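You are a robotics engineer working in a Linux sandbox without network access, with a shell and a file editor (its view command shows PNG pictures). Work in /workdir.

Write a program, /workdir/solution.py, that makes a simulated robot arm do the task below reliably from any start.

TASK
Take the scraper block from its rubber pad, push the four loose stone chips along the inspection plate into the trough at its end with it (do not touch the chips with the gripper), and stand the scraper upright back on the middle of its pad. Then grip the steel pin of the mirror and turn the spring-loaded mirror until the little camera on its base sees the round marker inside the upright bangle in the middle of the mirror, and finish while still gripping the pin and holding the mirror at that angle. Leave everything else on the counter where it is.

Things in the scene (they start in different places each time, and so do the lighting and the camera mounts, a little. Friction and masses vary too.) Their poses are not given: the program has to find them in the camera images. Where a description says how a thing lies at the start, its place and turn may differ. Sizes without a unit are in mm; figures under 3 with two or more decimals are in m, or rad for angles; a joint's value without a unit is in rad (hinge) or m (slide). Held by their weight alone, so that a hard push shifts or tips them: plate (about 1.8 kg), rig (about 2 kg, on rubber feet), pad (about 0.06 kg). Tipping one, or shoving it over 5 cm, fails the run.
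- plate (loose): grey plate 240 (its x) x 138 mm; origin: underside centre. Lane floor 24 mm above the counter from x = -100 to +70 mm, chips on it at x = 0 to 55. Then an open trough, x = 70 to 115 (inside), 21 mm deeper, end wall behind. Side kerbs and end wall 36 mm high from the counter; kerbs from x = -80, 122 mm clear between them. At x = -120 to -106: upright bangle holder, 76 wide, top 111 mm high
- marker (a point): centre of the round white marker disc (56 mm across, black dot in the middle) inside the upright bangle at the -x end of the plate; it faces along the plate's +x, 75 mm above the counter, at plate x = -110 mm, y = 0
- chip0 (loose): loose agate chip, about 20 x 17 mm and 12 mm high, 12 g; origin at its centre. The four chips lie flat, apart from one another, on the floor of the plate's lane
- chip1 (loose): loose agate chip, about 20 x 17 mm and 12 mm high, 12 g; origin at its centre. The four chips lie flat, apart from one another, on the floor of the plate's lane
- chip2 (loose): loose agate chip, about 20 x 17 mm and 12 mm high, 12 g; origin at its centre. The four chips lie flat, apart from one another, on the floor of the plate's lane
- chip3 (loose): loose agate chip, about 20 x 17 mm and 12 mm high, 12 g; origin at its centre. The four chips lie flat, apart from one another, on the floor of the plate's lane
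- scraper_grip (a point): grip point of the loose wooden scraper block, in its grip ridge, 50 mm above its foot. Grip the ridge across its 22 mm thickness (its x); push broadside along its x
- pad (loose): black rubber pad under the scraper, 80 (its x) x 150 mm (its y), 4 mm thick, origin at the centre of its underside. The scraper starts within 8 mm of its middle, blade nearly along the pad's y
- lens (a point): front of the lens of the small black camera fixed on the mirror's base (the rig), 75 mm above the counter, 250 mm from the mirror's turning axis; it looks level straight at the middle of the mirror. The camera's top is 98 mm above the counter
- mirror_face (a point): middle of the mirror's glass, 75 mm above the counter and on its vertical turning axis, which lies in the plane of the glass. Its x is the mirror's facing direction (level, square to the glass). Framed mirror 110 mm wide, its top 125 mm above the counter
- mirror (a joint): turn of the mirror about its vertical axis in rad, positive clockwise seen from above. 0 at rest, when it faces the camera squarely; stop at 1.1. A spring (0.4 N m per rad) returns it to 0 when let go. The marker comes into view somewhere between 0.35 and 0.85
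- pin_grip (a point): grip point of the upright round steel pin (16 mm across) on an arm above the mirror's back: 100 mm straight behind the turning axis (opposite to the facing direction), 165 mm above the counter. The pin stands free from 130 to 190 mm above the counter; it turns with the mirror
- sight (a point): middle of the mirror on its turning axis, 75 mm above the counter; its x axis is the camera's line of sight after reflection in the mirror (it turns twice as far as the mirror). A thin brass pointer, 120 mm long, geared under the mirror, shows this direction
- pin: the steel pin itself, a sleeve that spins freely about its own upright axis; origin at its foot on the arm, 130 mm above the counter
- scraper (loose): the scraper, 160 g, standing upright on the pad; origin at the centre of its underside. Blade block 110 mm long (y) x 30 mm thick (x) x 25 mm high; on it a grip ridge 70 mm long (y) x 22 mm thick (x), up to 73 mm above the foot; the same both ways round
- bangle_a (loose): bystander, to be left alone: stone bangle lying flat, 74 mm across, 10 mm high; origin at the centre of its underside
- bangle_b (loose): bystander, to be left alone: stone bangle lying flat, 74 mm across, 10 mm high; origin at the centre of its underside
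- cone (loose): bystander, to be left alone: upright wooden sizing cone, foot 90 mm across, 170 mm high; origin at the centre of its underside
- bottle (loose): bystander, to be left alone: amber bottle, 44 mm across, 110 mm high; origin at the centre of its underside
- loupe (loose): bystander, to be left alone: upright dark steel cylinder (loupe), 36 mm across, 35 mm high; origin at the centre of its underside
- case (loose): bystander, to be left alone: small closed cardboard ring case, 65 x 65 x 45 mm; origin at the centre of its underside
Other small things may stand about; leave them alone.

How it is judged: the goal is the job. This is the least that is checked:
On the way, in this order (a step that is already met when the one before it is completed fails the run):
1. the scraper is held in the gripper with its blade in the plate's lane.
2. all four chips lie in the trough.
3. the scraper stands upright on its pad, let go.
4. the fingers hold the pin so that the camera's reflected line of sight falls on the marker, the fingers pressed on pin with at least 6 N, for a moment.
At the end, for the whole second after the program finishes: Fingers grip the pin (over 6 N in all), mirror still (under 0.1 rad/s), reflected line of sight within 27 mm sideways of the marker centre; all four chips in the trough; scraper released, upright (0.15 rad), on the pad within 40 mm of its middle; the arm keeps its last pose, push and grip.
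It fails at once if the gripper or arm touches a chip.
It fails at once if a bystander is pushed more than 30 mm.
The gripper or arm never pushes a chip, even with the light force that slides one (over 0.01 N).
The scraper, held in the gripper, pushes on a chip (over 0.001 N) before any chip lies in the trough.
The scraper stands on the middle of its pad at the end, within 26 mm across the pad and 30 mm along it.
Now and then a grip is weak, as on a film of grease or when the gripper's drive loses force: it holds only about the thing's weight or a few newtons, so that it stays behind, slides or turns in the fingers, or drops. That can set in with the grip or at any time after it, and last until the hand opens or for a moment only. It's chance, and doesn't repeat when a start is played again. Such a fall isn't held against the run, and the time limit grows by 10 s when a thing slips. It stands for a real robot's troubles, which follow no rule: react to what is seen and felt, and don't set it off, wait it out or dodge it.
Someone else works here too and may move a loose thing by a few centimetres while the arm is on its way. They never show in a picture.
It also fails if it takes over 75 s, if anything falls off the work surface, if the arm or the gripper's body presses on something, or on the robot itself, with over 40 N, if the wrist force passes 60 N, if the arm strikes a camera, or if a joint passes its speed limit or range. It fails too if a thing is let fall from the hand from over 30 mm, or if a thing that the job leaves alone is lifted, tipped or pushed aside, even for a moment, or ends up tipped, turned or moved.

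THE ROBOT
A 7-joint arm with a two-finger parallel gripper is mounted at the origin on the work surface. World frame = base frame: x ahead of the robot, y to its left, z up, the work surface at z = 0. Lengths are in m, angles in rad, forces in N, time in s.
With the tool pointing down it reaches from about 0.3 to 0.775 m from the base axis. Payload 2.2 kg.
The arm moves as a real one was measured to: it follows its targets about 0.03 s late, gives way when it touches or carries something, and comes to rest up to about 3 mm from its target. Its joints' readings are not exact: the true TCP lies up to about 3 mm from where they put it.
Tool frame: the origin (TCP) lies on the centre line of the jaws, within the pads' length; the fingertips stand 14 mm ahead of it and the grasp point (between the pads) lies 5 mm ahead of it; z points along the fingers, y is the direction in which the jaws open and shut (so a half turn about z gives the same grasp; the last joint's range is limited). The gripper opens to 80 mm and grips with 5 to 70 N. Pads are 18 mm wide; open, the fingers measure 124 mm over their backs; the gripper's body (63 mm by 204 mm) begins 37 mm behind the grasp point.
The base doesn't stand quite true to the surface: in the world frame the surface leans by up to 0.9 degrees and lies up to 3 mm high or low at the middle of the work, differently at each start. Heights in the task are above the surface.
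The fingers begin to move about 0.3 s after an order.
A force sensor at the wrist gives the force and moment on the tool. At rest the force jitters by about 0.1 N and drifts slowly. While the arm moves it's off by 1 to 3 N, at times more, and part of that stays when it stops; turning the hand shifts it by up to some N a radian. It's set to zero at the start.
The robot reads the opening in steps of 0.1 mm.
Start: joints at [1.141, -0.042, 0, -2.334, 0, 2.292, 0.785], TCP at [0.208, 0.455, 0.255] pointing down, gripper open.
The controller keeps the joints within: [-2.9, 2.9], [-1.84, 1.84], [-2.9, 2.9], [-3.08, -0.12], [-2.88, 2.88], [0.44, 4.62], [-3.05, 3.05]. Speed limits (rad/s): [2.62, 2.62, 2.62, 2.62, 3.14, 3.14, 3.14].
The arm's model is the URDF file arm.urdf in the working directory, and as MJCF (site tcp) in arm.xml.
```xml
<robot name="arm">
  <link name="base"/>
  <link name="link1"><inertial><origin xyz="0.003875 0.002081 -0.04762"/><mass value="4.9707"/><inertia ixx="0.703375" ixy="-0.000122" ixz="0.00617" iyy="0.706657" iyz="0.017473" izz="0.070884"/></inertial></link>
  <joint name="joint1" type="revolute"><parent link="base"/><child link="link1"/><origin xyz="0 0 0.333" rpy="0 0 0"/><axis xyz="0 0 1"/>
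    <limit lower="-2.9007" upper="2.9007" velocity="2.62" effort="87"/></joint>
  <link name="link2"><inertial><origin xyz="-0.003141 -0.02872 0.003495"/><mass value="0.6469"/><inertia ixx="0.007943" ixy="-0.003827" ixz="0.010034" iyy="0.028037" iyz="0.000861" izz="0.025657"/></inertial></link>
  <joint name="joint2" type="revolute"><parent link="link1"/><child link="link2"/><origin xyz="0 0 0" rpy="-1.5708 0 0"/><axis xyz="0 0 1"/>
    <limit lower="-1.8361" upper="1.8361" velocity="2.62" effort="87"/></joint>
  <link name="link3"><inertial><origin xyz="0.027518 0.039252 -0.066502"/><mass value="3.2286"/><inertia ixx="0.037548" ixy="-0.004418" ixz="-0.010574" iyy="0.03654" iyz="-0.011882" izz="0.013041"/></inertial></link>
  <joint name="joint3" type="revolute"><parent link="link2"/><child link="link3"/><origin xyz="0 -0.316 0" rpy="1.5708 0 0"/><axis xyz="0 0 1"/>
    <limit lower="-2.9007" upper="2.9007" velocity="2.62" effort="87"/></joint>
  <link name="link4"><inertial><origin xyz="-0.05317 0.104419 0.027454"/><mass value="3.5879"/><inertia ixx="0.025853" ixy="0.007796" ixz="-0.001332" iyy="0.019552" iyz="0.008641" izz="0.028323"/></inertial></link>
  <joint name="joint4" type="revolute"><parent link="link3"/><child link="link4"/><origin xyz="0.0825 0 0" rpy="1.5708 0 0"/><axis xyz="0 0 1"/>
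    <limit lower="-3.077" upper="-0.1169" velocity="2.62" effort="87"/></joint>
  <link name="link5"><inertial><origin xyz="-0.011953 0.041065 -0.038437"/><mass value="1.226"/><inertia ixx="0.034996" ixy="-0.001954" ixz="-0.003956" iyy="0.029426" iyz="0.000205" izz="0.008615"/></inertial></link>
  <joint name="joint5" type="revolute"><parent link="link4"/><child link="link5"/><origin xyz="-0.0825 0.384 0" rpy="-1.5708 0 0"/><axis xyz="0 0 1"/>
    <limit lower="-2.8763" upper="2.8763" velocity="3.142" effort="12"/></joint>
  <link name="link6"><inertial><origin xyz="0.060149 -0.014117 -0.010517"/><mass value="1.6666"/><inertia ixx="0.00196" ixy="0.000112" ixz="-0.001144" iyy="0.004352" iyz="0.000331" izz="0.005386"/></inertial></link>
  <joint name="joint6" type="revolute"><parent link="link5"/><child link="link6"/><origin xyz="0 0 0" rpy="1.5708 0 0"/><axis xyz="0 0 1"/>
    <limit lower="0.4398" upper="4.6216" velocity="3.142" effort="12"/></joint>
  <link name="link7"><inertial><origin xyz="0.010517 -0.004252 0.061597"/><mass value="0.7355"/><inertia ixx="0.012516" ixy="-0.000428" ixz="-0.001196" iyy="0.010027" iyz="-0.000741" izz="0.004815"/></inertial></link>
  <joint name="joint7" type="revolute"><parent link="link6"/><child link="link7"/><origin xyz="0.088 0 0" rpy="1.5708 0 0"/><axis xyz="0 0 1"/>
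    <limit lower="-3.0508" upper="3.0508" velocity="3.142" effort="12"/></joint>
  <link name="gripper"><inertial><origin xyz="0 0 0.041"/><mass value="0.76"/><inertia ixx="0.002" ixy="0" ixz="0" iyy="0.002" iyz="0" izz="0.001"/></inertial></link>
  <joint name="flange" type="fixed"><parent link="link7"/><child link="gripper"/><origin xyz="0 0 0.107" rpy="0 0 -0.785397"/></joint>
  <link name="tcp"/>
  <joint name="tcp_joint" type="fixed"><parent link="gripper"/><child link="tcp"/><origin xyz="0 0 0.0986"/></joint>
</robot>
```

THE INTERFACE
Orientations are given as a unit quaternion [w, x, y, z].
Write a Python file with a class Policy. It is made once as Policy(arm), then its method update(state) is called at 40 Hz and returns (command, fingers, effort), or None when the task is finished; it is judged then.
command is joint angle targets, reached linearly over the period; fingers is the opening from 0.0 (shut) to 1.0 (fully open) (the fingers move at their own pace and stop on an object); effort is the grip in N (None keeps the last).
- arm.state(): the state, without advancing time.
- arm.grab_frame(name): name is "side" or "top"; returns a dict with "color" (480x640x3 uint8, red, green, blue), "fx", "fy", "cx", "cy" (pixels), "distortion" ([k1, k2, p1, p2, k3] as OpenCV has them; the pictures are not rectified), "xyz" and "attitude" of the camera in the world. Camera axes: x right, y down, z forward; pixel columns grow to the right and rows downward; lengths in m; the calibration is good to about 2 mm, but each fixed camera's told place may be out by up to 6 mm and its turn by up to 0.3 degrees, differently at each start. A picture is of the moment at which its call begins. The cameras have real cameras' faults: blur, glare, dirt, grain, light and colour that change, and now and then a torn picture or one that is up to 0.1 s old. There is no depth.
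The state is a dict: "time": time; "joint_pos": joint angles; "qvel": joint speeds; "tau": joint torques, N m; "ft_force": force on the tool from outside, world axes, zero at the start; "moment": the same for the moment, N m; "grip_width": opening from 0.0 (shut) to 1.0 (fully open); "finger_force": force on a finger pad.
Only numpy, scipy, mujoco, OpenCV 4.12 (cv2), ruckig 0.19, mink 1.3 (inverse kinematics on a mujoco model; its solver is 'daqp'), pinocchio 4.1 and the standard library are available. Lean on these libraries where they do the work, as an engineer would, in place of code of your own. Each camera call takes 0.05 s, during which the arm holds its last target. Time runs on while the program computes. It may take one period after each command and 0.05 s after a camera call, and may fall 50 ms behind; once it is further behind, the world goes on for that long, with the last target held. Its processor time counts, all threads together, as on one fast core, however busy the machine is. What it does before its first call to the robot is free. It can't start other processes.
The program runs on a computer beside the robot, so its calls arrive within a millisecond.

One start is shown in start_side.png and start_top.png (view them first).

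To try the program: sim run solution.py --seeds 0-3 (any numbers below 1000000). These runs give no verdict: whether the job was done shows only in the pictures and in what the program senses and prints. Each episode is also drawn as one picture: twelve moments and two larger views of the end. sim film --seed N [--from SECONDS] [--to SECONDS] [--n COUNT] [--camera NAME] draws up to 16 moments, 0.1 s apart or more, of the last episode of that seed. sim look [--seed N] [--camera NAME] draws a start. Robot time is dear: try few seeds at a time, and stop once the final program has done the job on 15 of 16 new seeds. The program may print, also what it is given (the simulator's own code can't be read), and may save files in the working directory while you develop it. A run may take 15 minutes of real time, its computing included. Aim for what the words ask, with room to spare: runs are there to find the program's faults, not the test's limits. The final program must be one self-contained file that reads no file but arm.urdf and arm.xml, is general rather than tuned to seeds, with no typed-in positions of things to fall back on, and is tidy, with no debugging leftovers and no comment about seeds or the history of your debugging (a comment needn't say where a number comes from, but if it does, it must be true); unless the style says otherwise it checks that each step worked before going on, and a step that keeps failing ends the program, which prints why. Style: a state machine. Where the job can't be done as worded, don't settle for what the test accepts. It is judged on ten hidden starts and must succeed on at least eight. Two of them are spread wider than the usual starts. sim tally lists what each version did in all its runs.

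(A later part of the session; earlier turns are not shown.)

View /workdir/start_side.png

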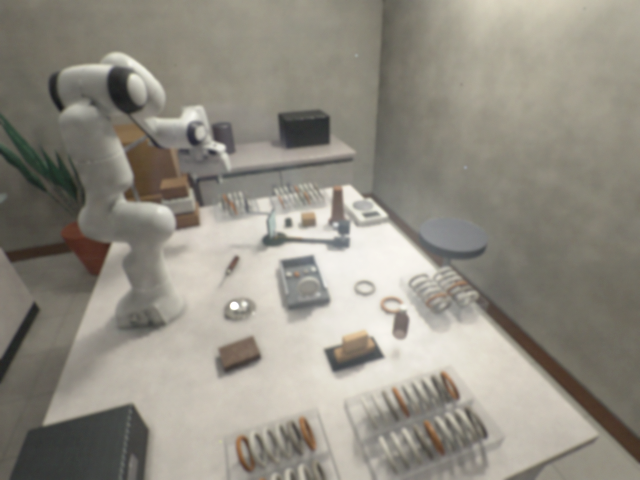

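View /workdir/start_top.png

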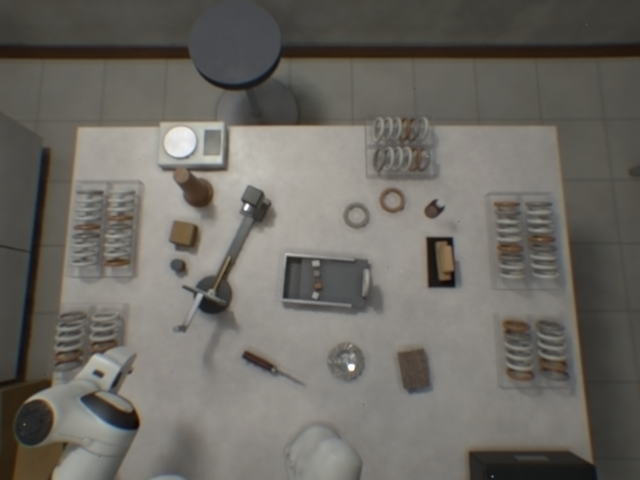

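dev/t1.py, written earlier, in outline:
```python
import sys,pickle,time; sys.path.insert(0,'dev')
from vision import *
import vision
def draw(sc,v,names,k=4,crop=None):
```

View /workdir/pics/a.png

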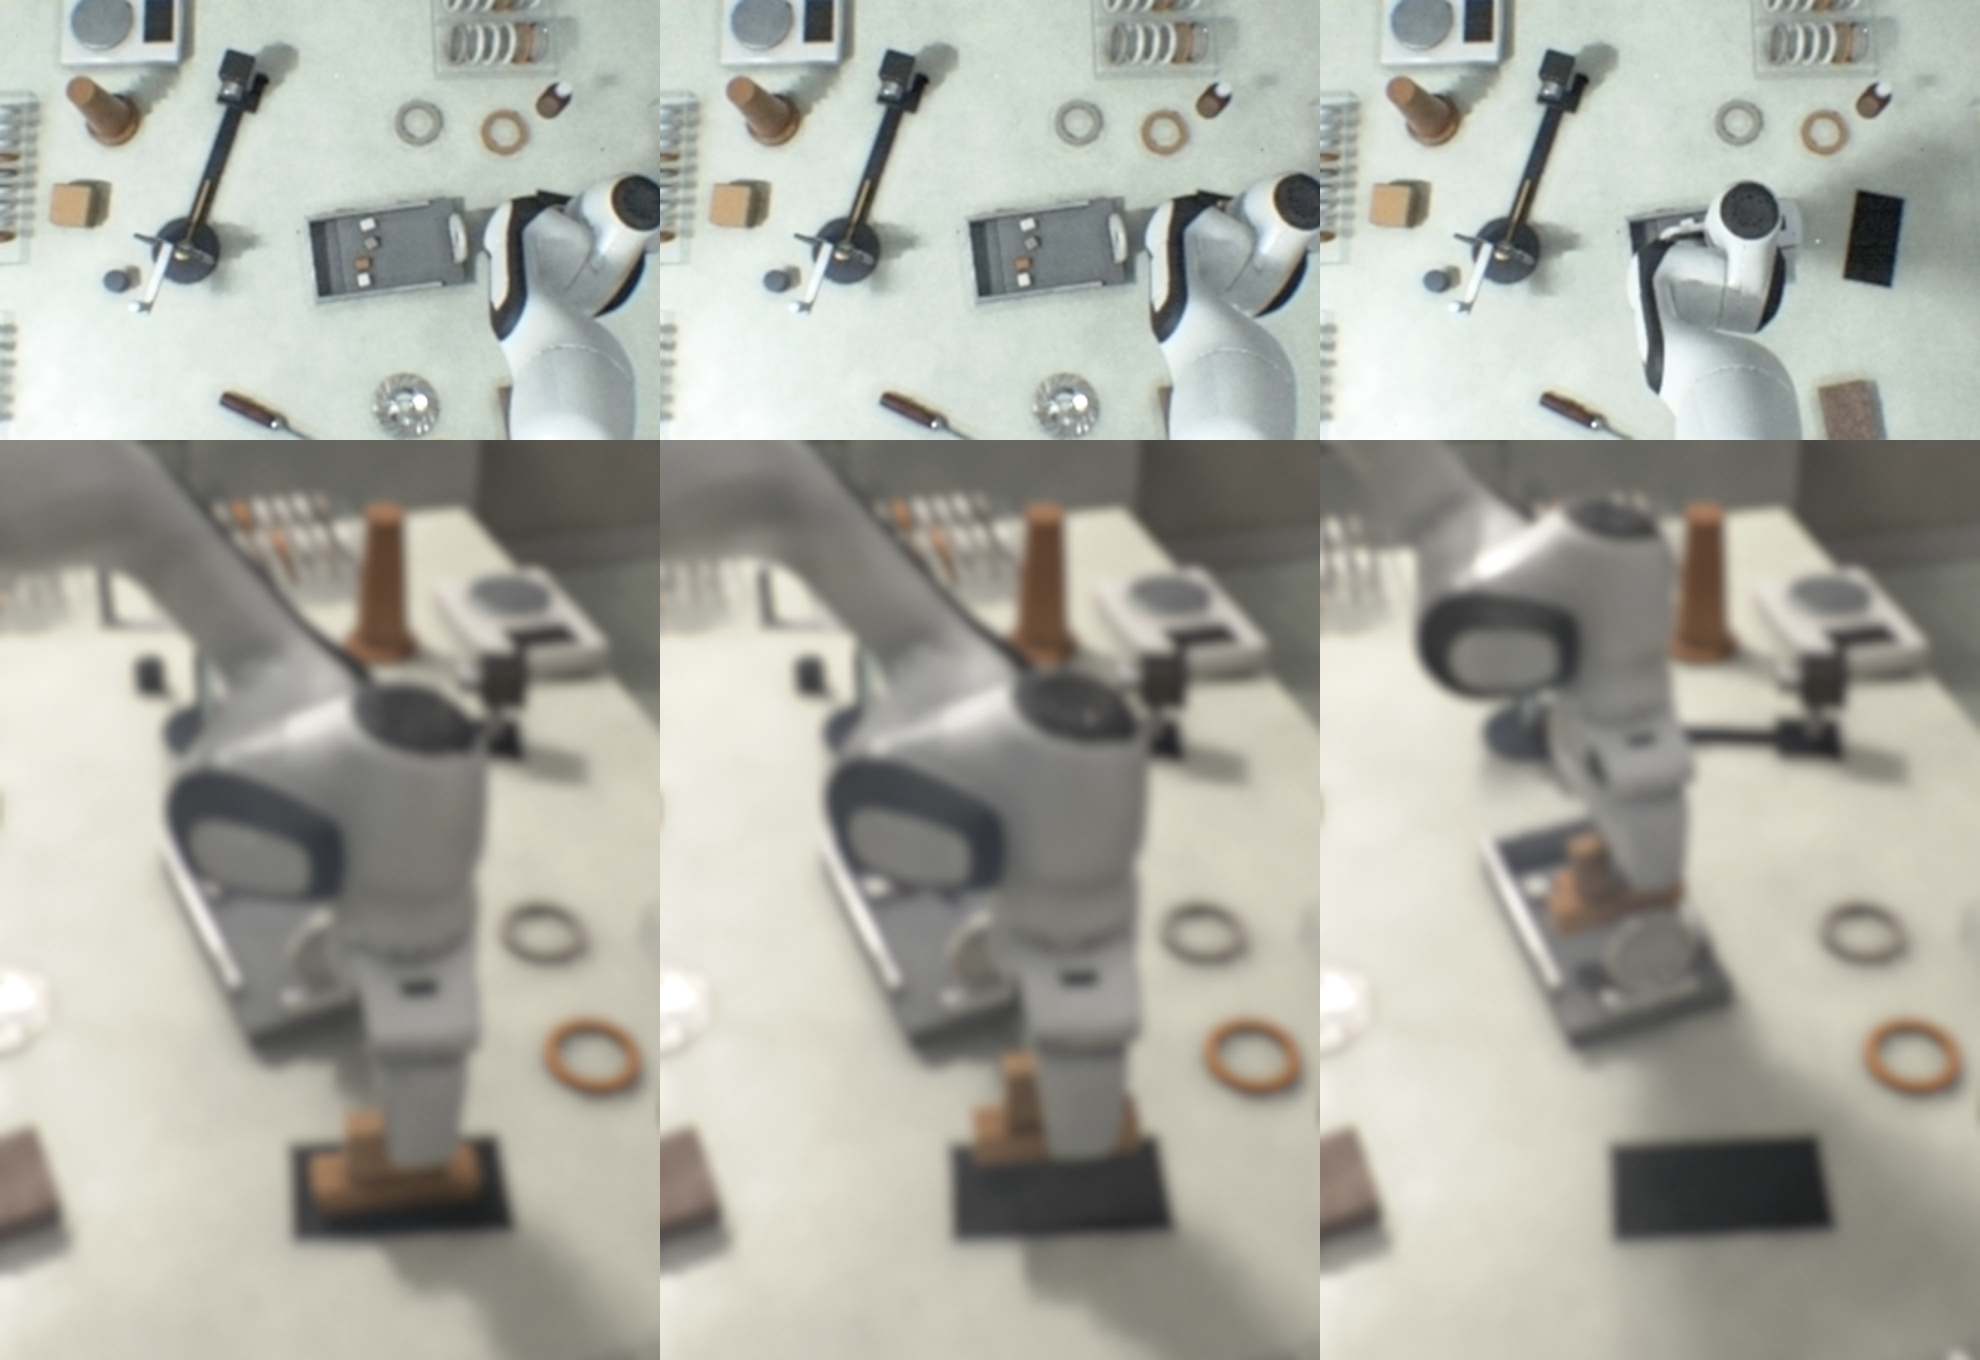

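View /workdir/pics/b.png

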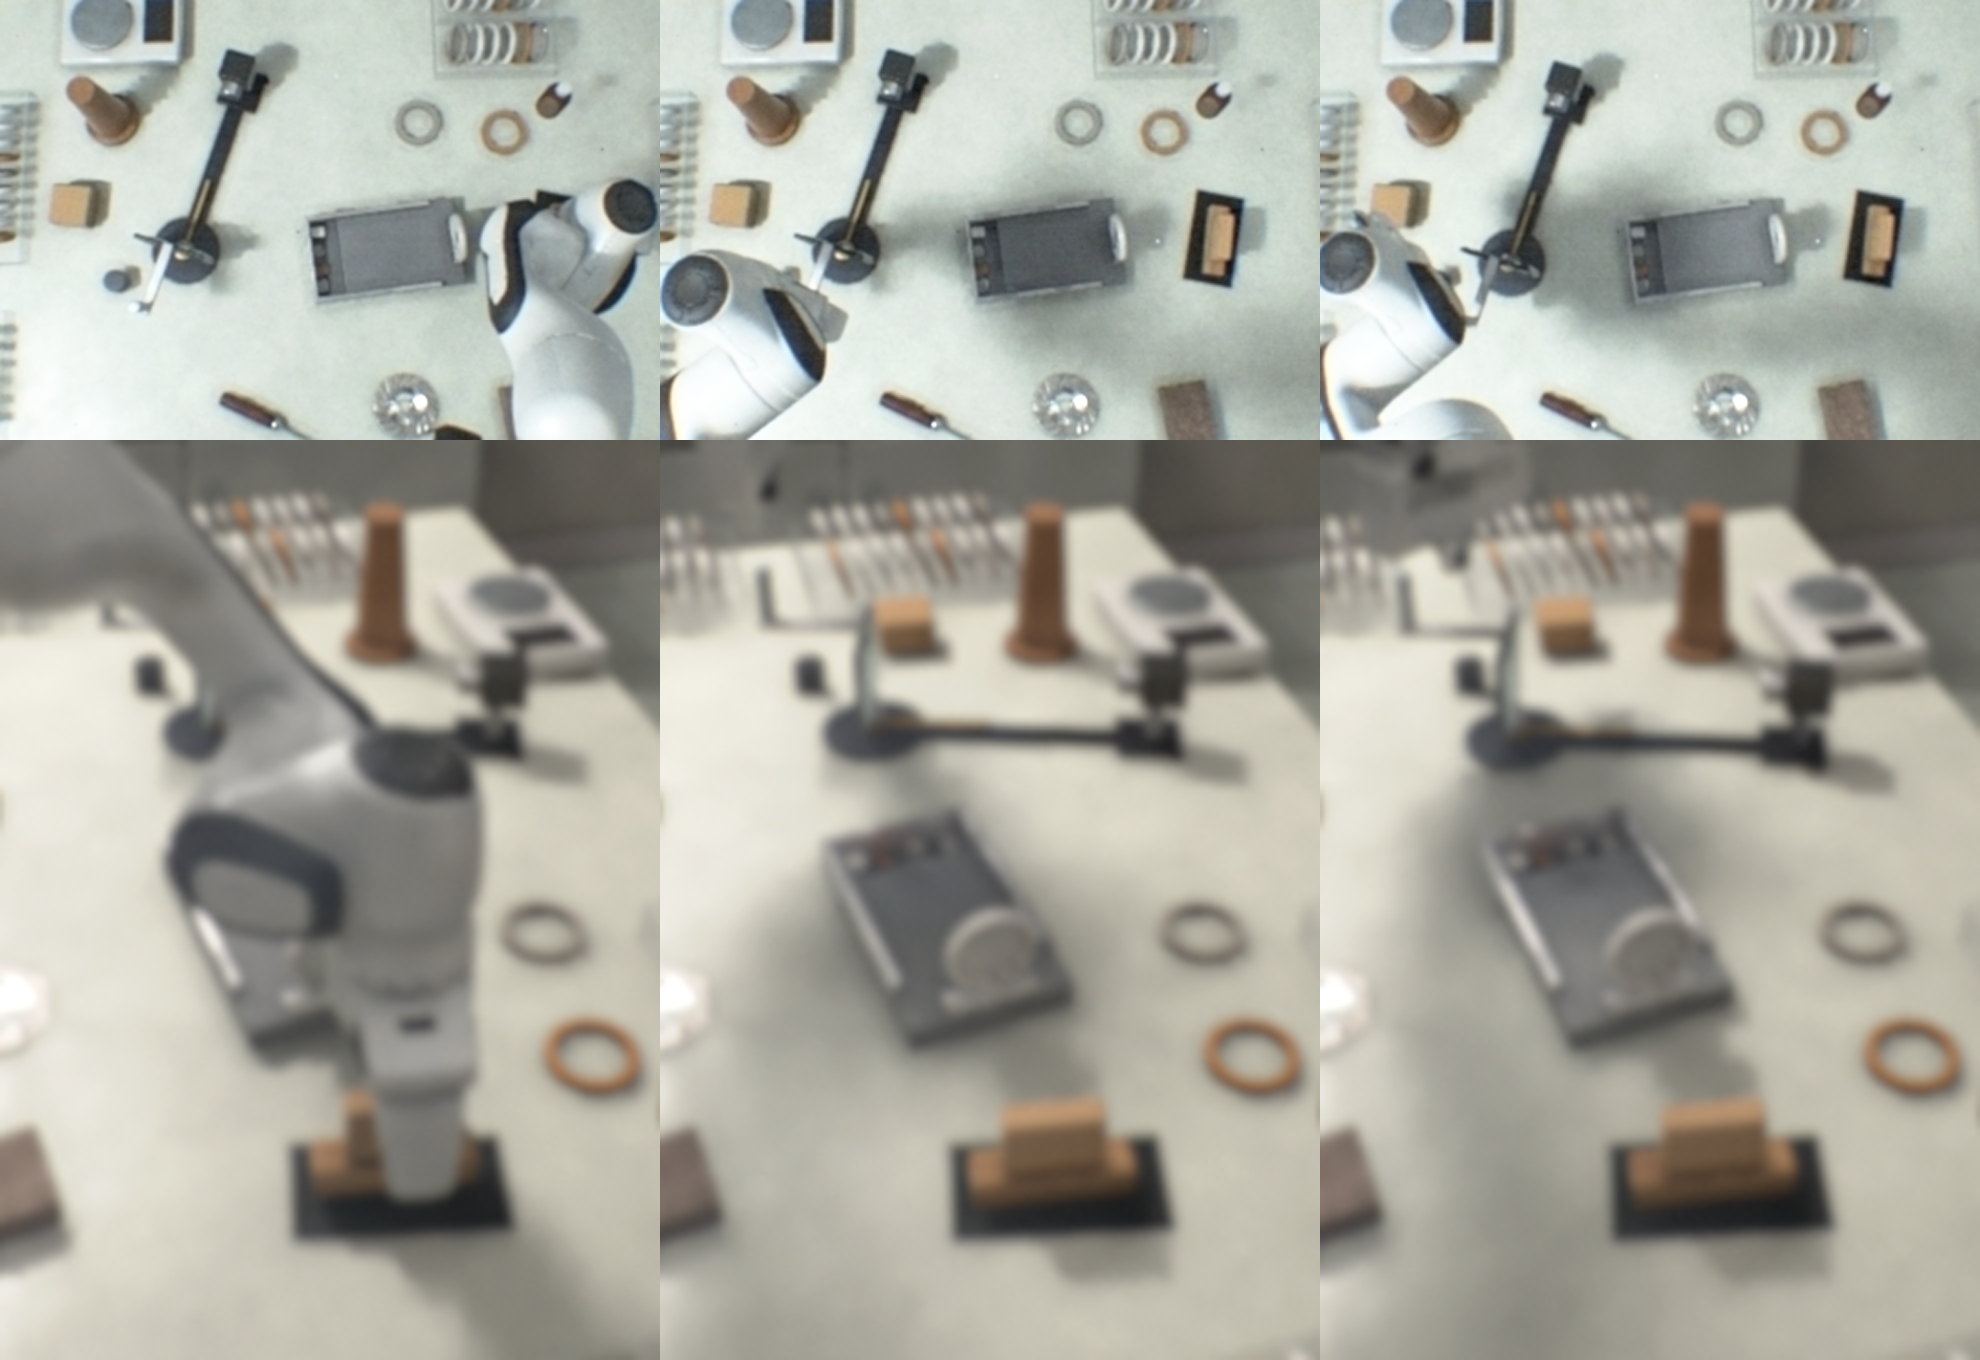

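```bash
cd /workdir; export OPENBLAS_NUM_THREADS=1; cat > dev/t5.py <<'E'
from t1 import *
log,looks=pickle.load(open('data/exp1.pkl','rb'))
sc,_=survey(9,False)
g=np.arange(-.06,.06,.0005);rows=[]
for cam in('top','side'):
  for h in(.285,.295):
    r=[]
    for t,fr,st,H in looks:
        v=View(cam,fr[cam]);a=sc.plan_view(v,pose(*H[:3,3]),g,g,h)
        im=np.ascontiguousarray((a[...,::-1].clip(0,1.2)/1.2*255).astype(np.uint8));cv2.circle(im,(120,120),60,(0,0,255));r.append(im)
    rows.append(np.hstack(r))
cv2.imwrite('pics/a.png',np.vstack(rows))
def chips(sc,view,x0,x1,z):
    cell=2*MM
    xs,ys=np.arange(x0,x1,2)*MM,np.arange(-56,57,2)*MM
    red=cv2.GaussianBlur(np.log(sc.plan_view(view,sc.world('plate'),xs,ys,z*MM)[...,0].clip(.02)),(0,0),1.2)
    from scipy import ndimage
    th=ndimage.white_tophat(ndimage.grey_opening(red,size=4),size=(1,15))
    th2=ndimage.white_tophat(ndimage.grey_opening(red,size=4),size=(15,1))
    th=np.minimum(th,th2);o=[]
    for _ in range(6):
        i,j=np.unravel_index(th.argmax(),th.shape);o.append('%.2f(%d,%d)'%(th[i,j],xs[i]*1e3,ys[j]*1e3));cv2.circle(th,(int(j)+1,int(i)+1),8,0.,-1)
    return ' '.join(o)
for t,fr,st,H in looks[4:]:
    v=View('top',fr['top']);print('lane',chips(sc,v,-90,70,34));print('   trough',chips(sc,v,70,114,15))
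for s in range(16):
    sc,v=survey(s,False);print(s,chips(sc,v[0],-90,70,34))
E
python3 dev/t5.py
```

View /workdir/pics/a.png

```text
lane 0.03(-70,-32) 0.02(-76,-16) 0.02(-6,-42) 0.02(-58,-4) 0.02(-16,-24) 0.02(32,34)
   trough 0.32(96,-38) 0.13(104,-18) 0.12(96,-52) 0.08(100,36) 0.03(70,40) 0.02(86,28)
lane 0.04(-18,-10) 0.04(60,52) 0.03(-44,20) 0.03(34,38) 0.03(16,10) 0.03(4,20)
   trough 0.19(104,-20) 0.17(98,34) 0.15(98,14) 0.12(96,-32) 0.10(106,-52) 0.06(108,50)
lane 0.04(28,34) 0.04(48,36) 0.04(66,40) 0.04(-76,-32) 0.03(-86,-56) 0.03(56,-18)
   trough 0.18(104,-18) 0.16(96,-32) 0.15(106,-52) 0.12(98,36) 0.11(100,12) 0.09(112,50)
lane 0.02(64,44) 0.02(68,-8) 0.02(-66,16) 0.01(-90,50) 0.01(-82,-46) 0.01(-66,-34)
   trough 0.14(104,-18) 0.12(96,-32) 0.10(108,50) 0.09(98,36) 0.09(106,-52) 0.08(98,12)
0 0.64(36,-48) 0.32(12,-20) 0.26(40,44) 0.25(28,12) 0.21(26,44) 0.09(52,-38)
1 0.70(12,-48) 0.37(32,-12) 0.23(40,14) 0.19(30,-48) 0.17(10,44) 0.09(28,48)
2 0.75(40,-46) 0.60(10,42) 0.34(22,-16) 0.30(20,16) 0.14(26,36) 0.07(34,-30)
3 0.66(20,-48) 0.29(10,-16) 0.28(8,42) 0.19(36,12) 0.10(24,52) 0.03(-90,-24)
4 0.61(20,48) 0.60(38,-44) 0.31(30,-8) 0.23(30,36) 0.20(26,20) 0.12(16,34)
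5 0.70(22,-46) 0.46(44,42) 0.28(30,38) 0.26(30,22) 0.24(26,-10) 0.08(16,-30)
6 0.62(22,46) 0.38(8,-48) 0.35(10,40) 0.31(28,-20) 0.21(30,12) 0.07(26,-48)
7 0.74(38,-48) 0.39(22,-14) 0.36(10,18) 0.35(24,40) 0.31(54,-38) 0.27(40,50)
8 0.63(18,-46) 0.52(36,44) 0.31(22,44) 0.26(36,-20) 0.19(8,12) 0.05(68,-34)
9 0.55(20,-46) 0.51(38,40) 0.24(20,-10) 0.17(38,22) 0.06(36,-36) 0.03(48,10)
10 0.56(22,-46) 0.33(28,44) 0.31(8,-46) 0.26(18,-16) 0.24(28,18) 0.14(14,48)
11 0.40(36,46) 0.40(38,-48) 0.31(24,-48) 0.24(38,-18) 0.24(20,14) 0.17(46,34)
12 0.71(26,-46) 0.53(30,40) 0.34(30,-16) 0.29(18,50) 0.29(10,20) 0.20(-86,50)
13 0.52(46,40) 0.33(22,-48) 0.32(18,-16) 0.23(34,50) 0.21(34,22) 0.18(40,-50)
14 0.73(16,-48) 0.64(14,46) 0.26(24,34) 0.24(22,-16) 0.19(28,8) 0.11(10,32)
15 0.45(30,-48) 0.33(14,-50) 0.31(28,44) 0.28(18,-14) 0.21(32,18) 0.18(14,44)
```

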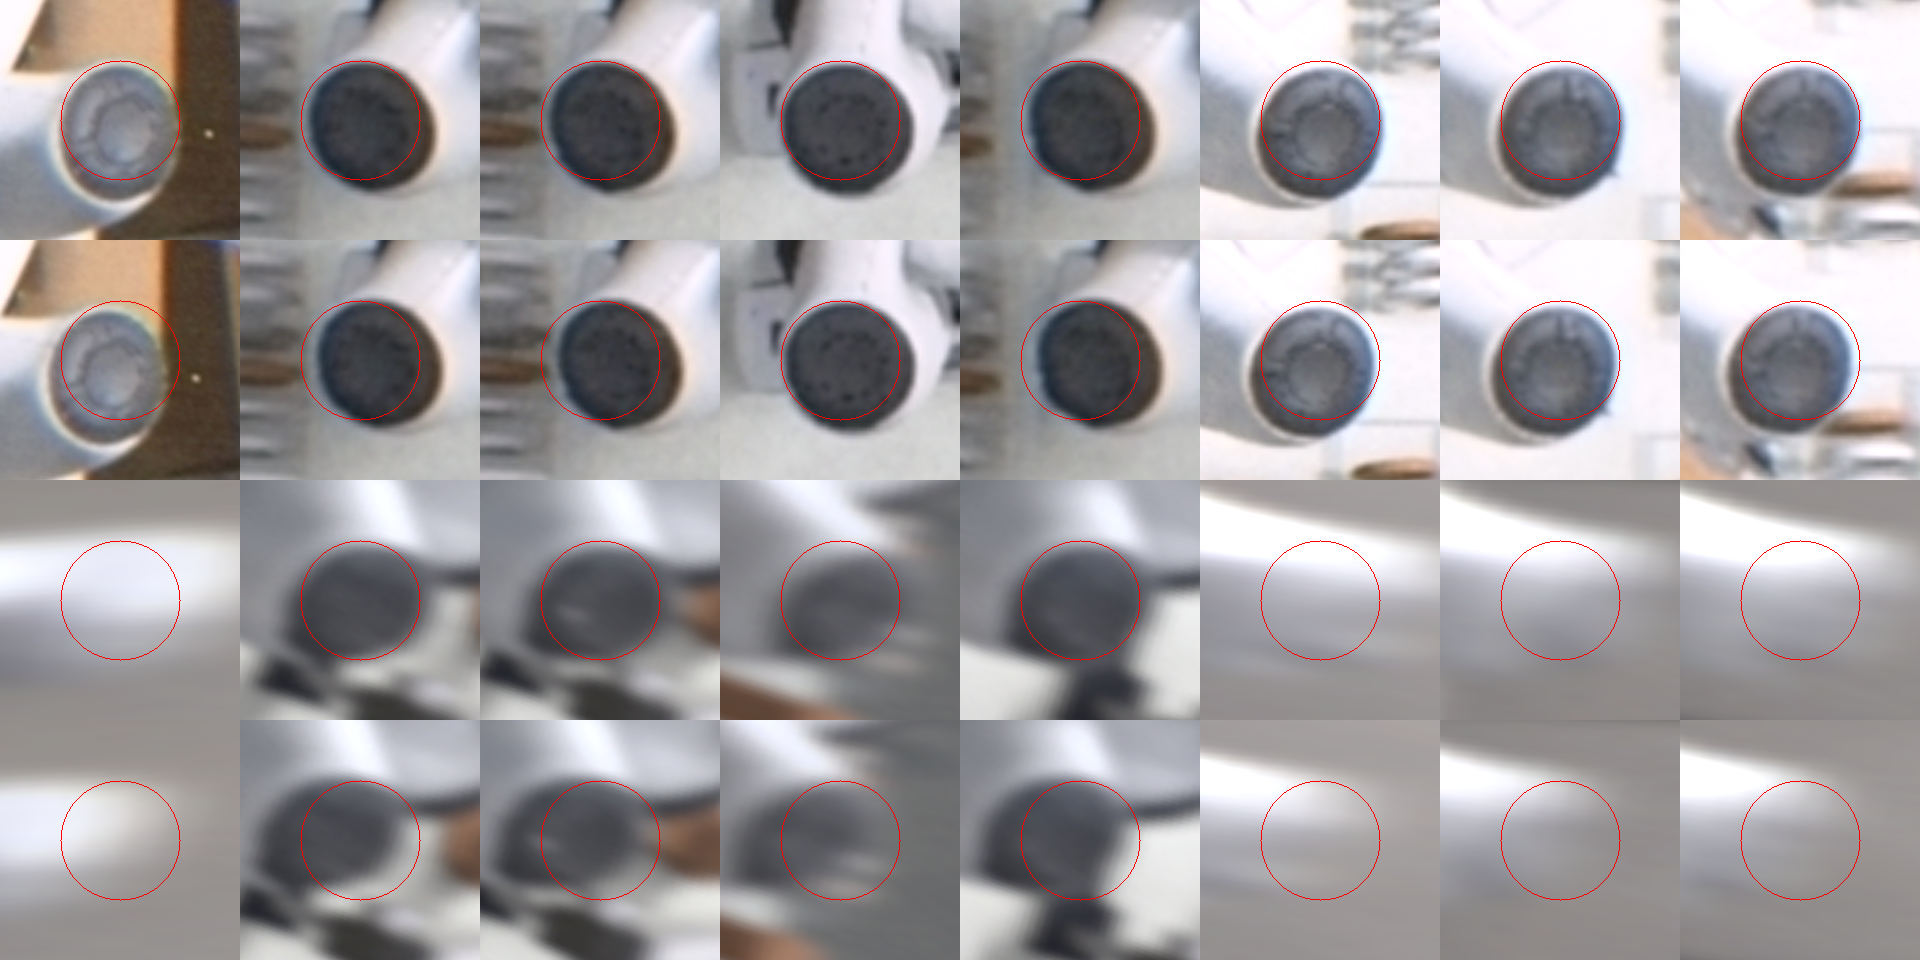

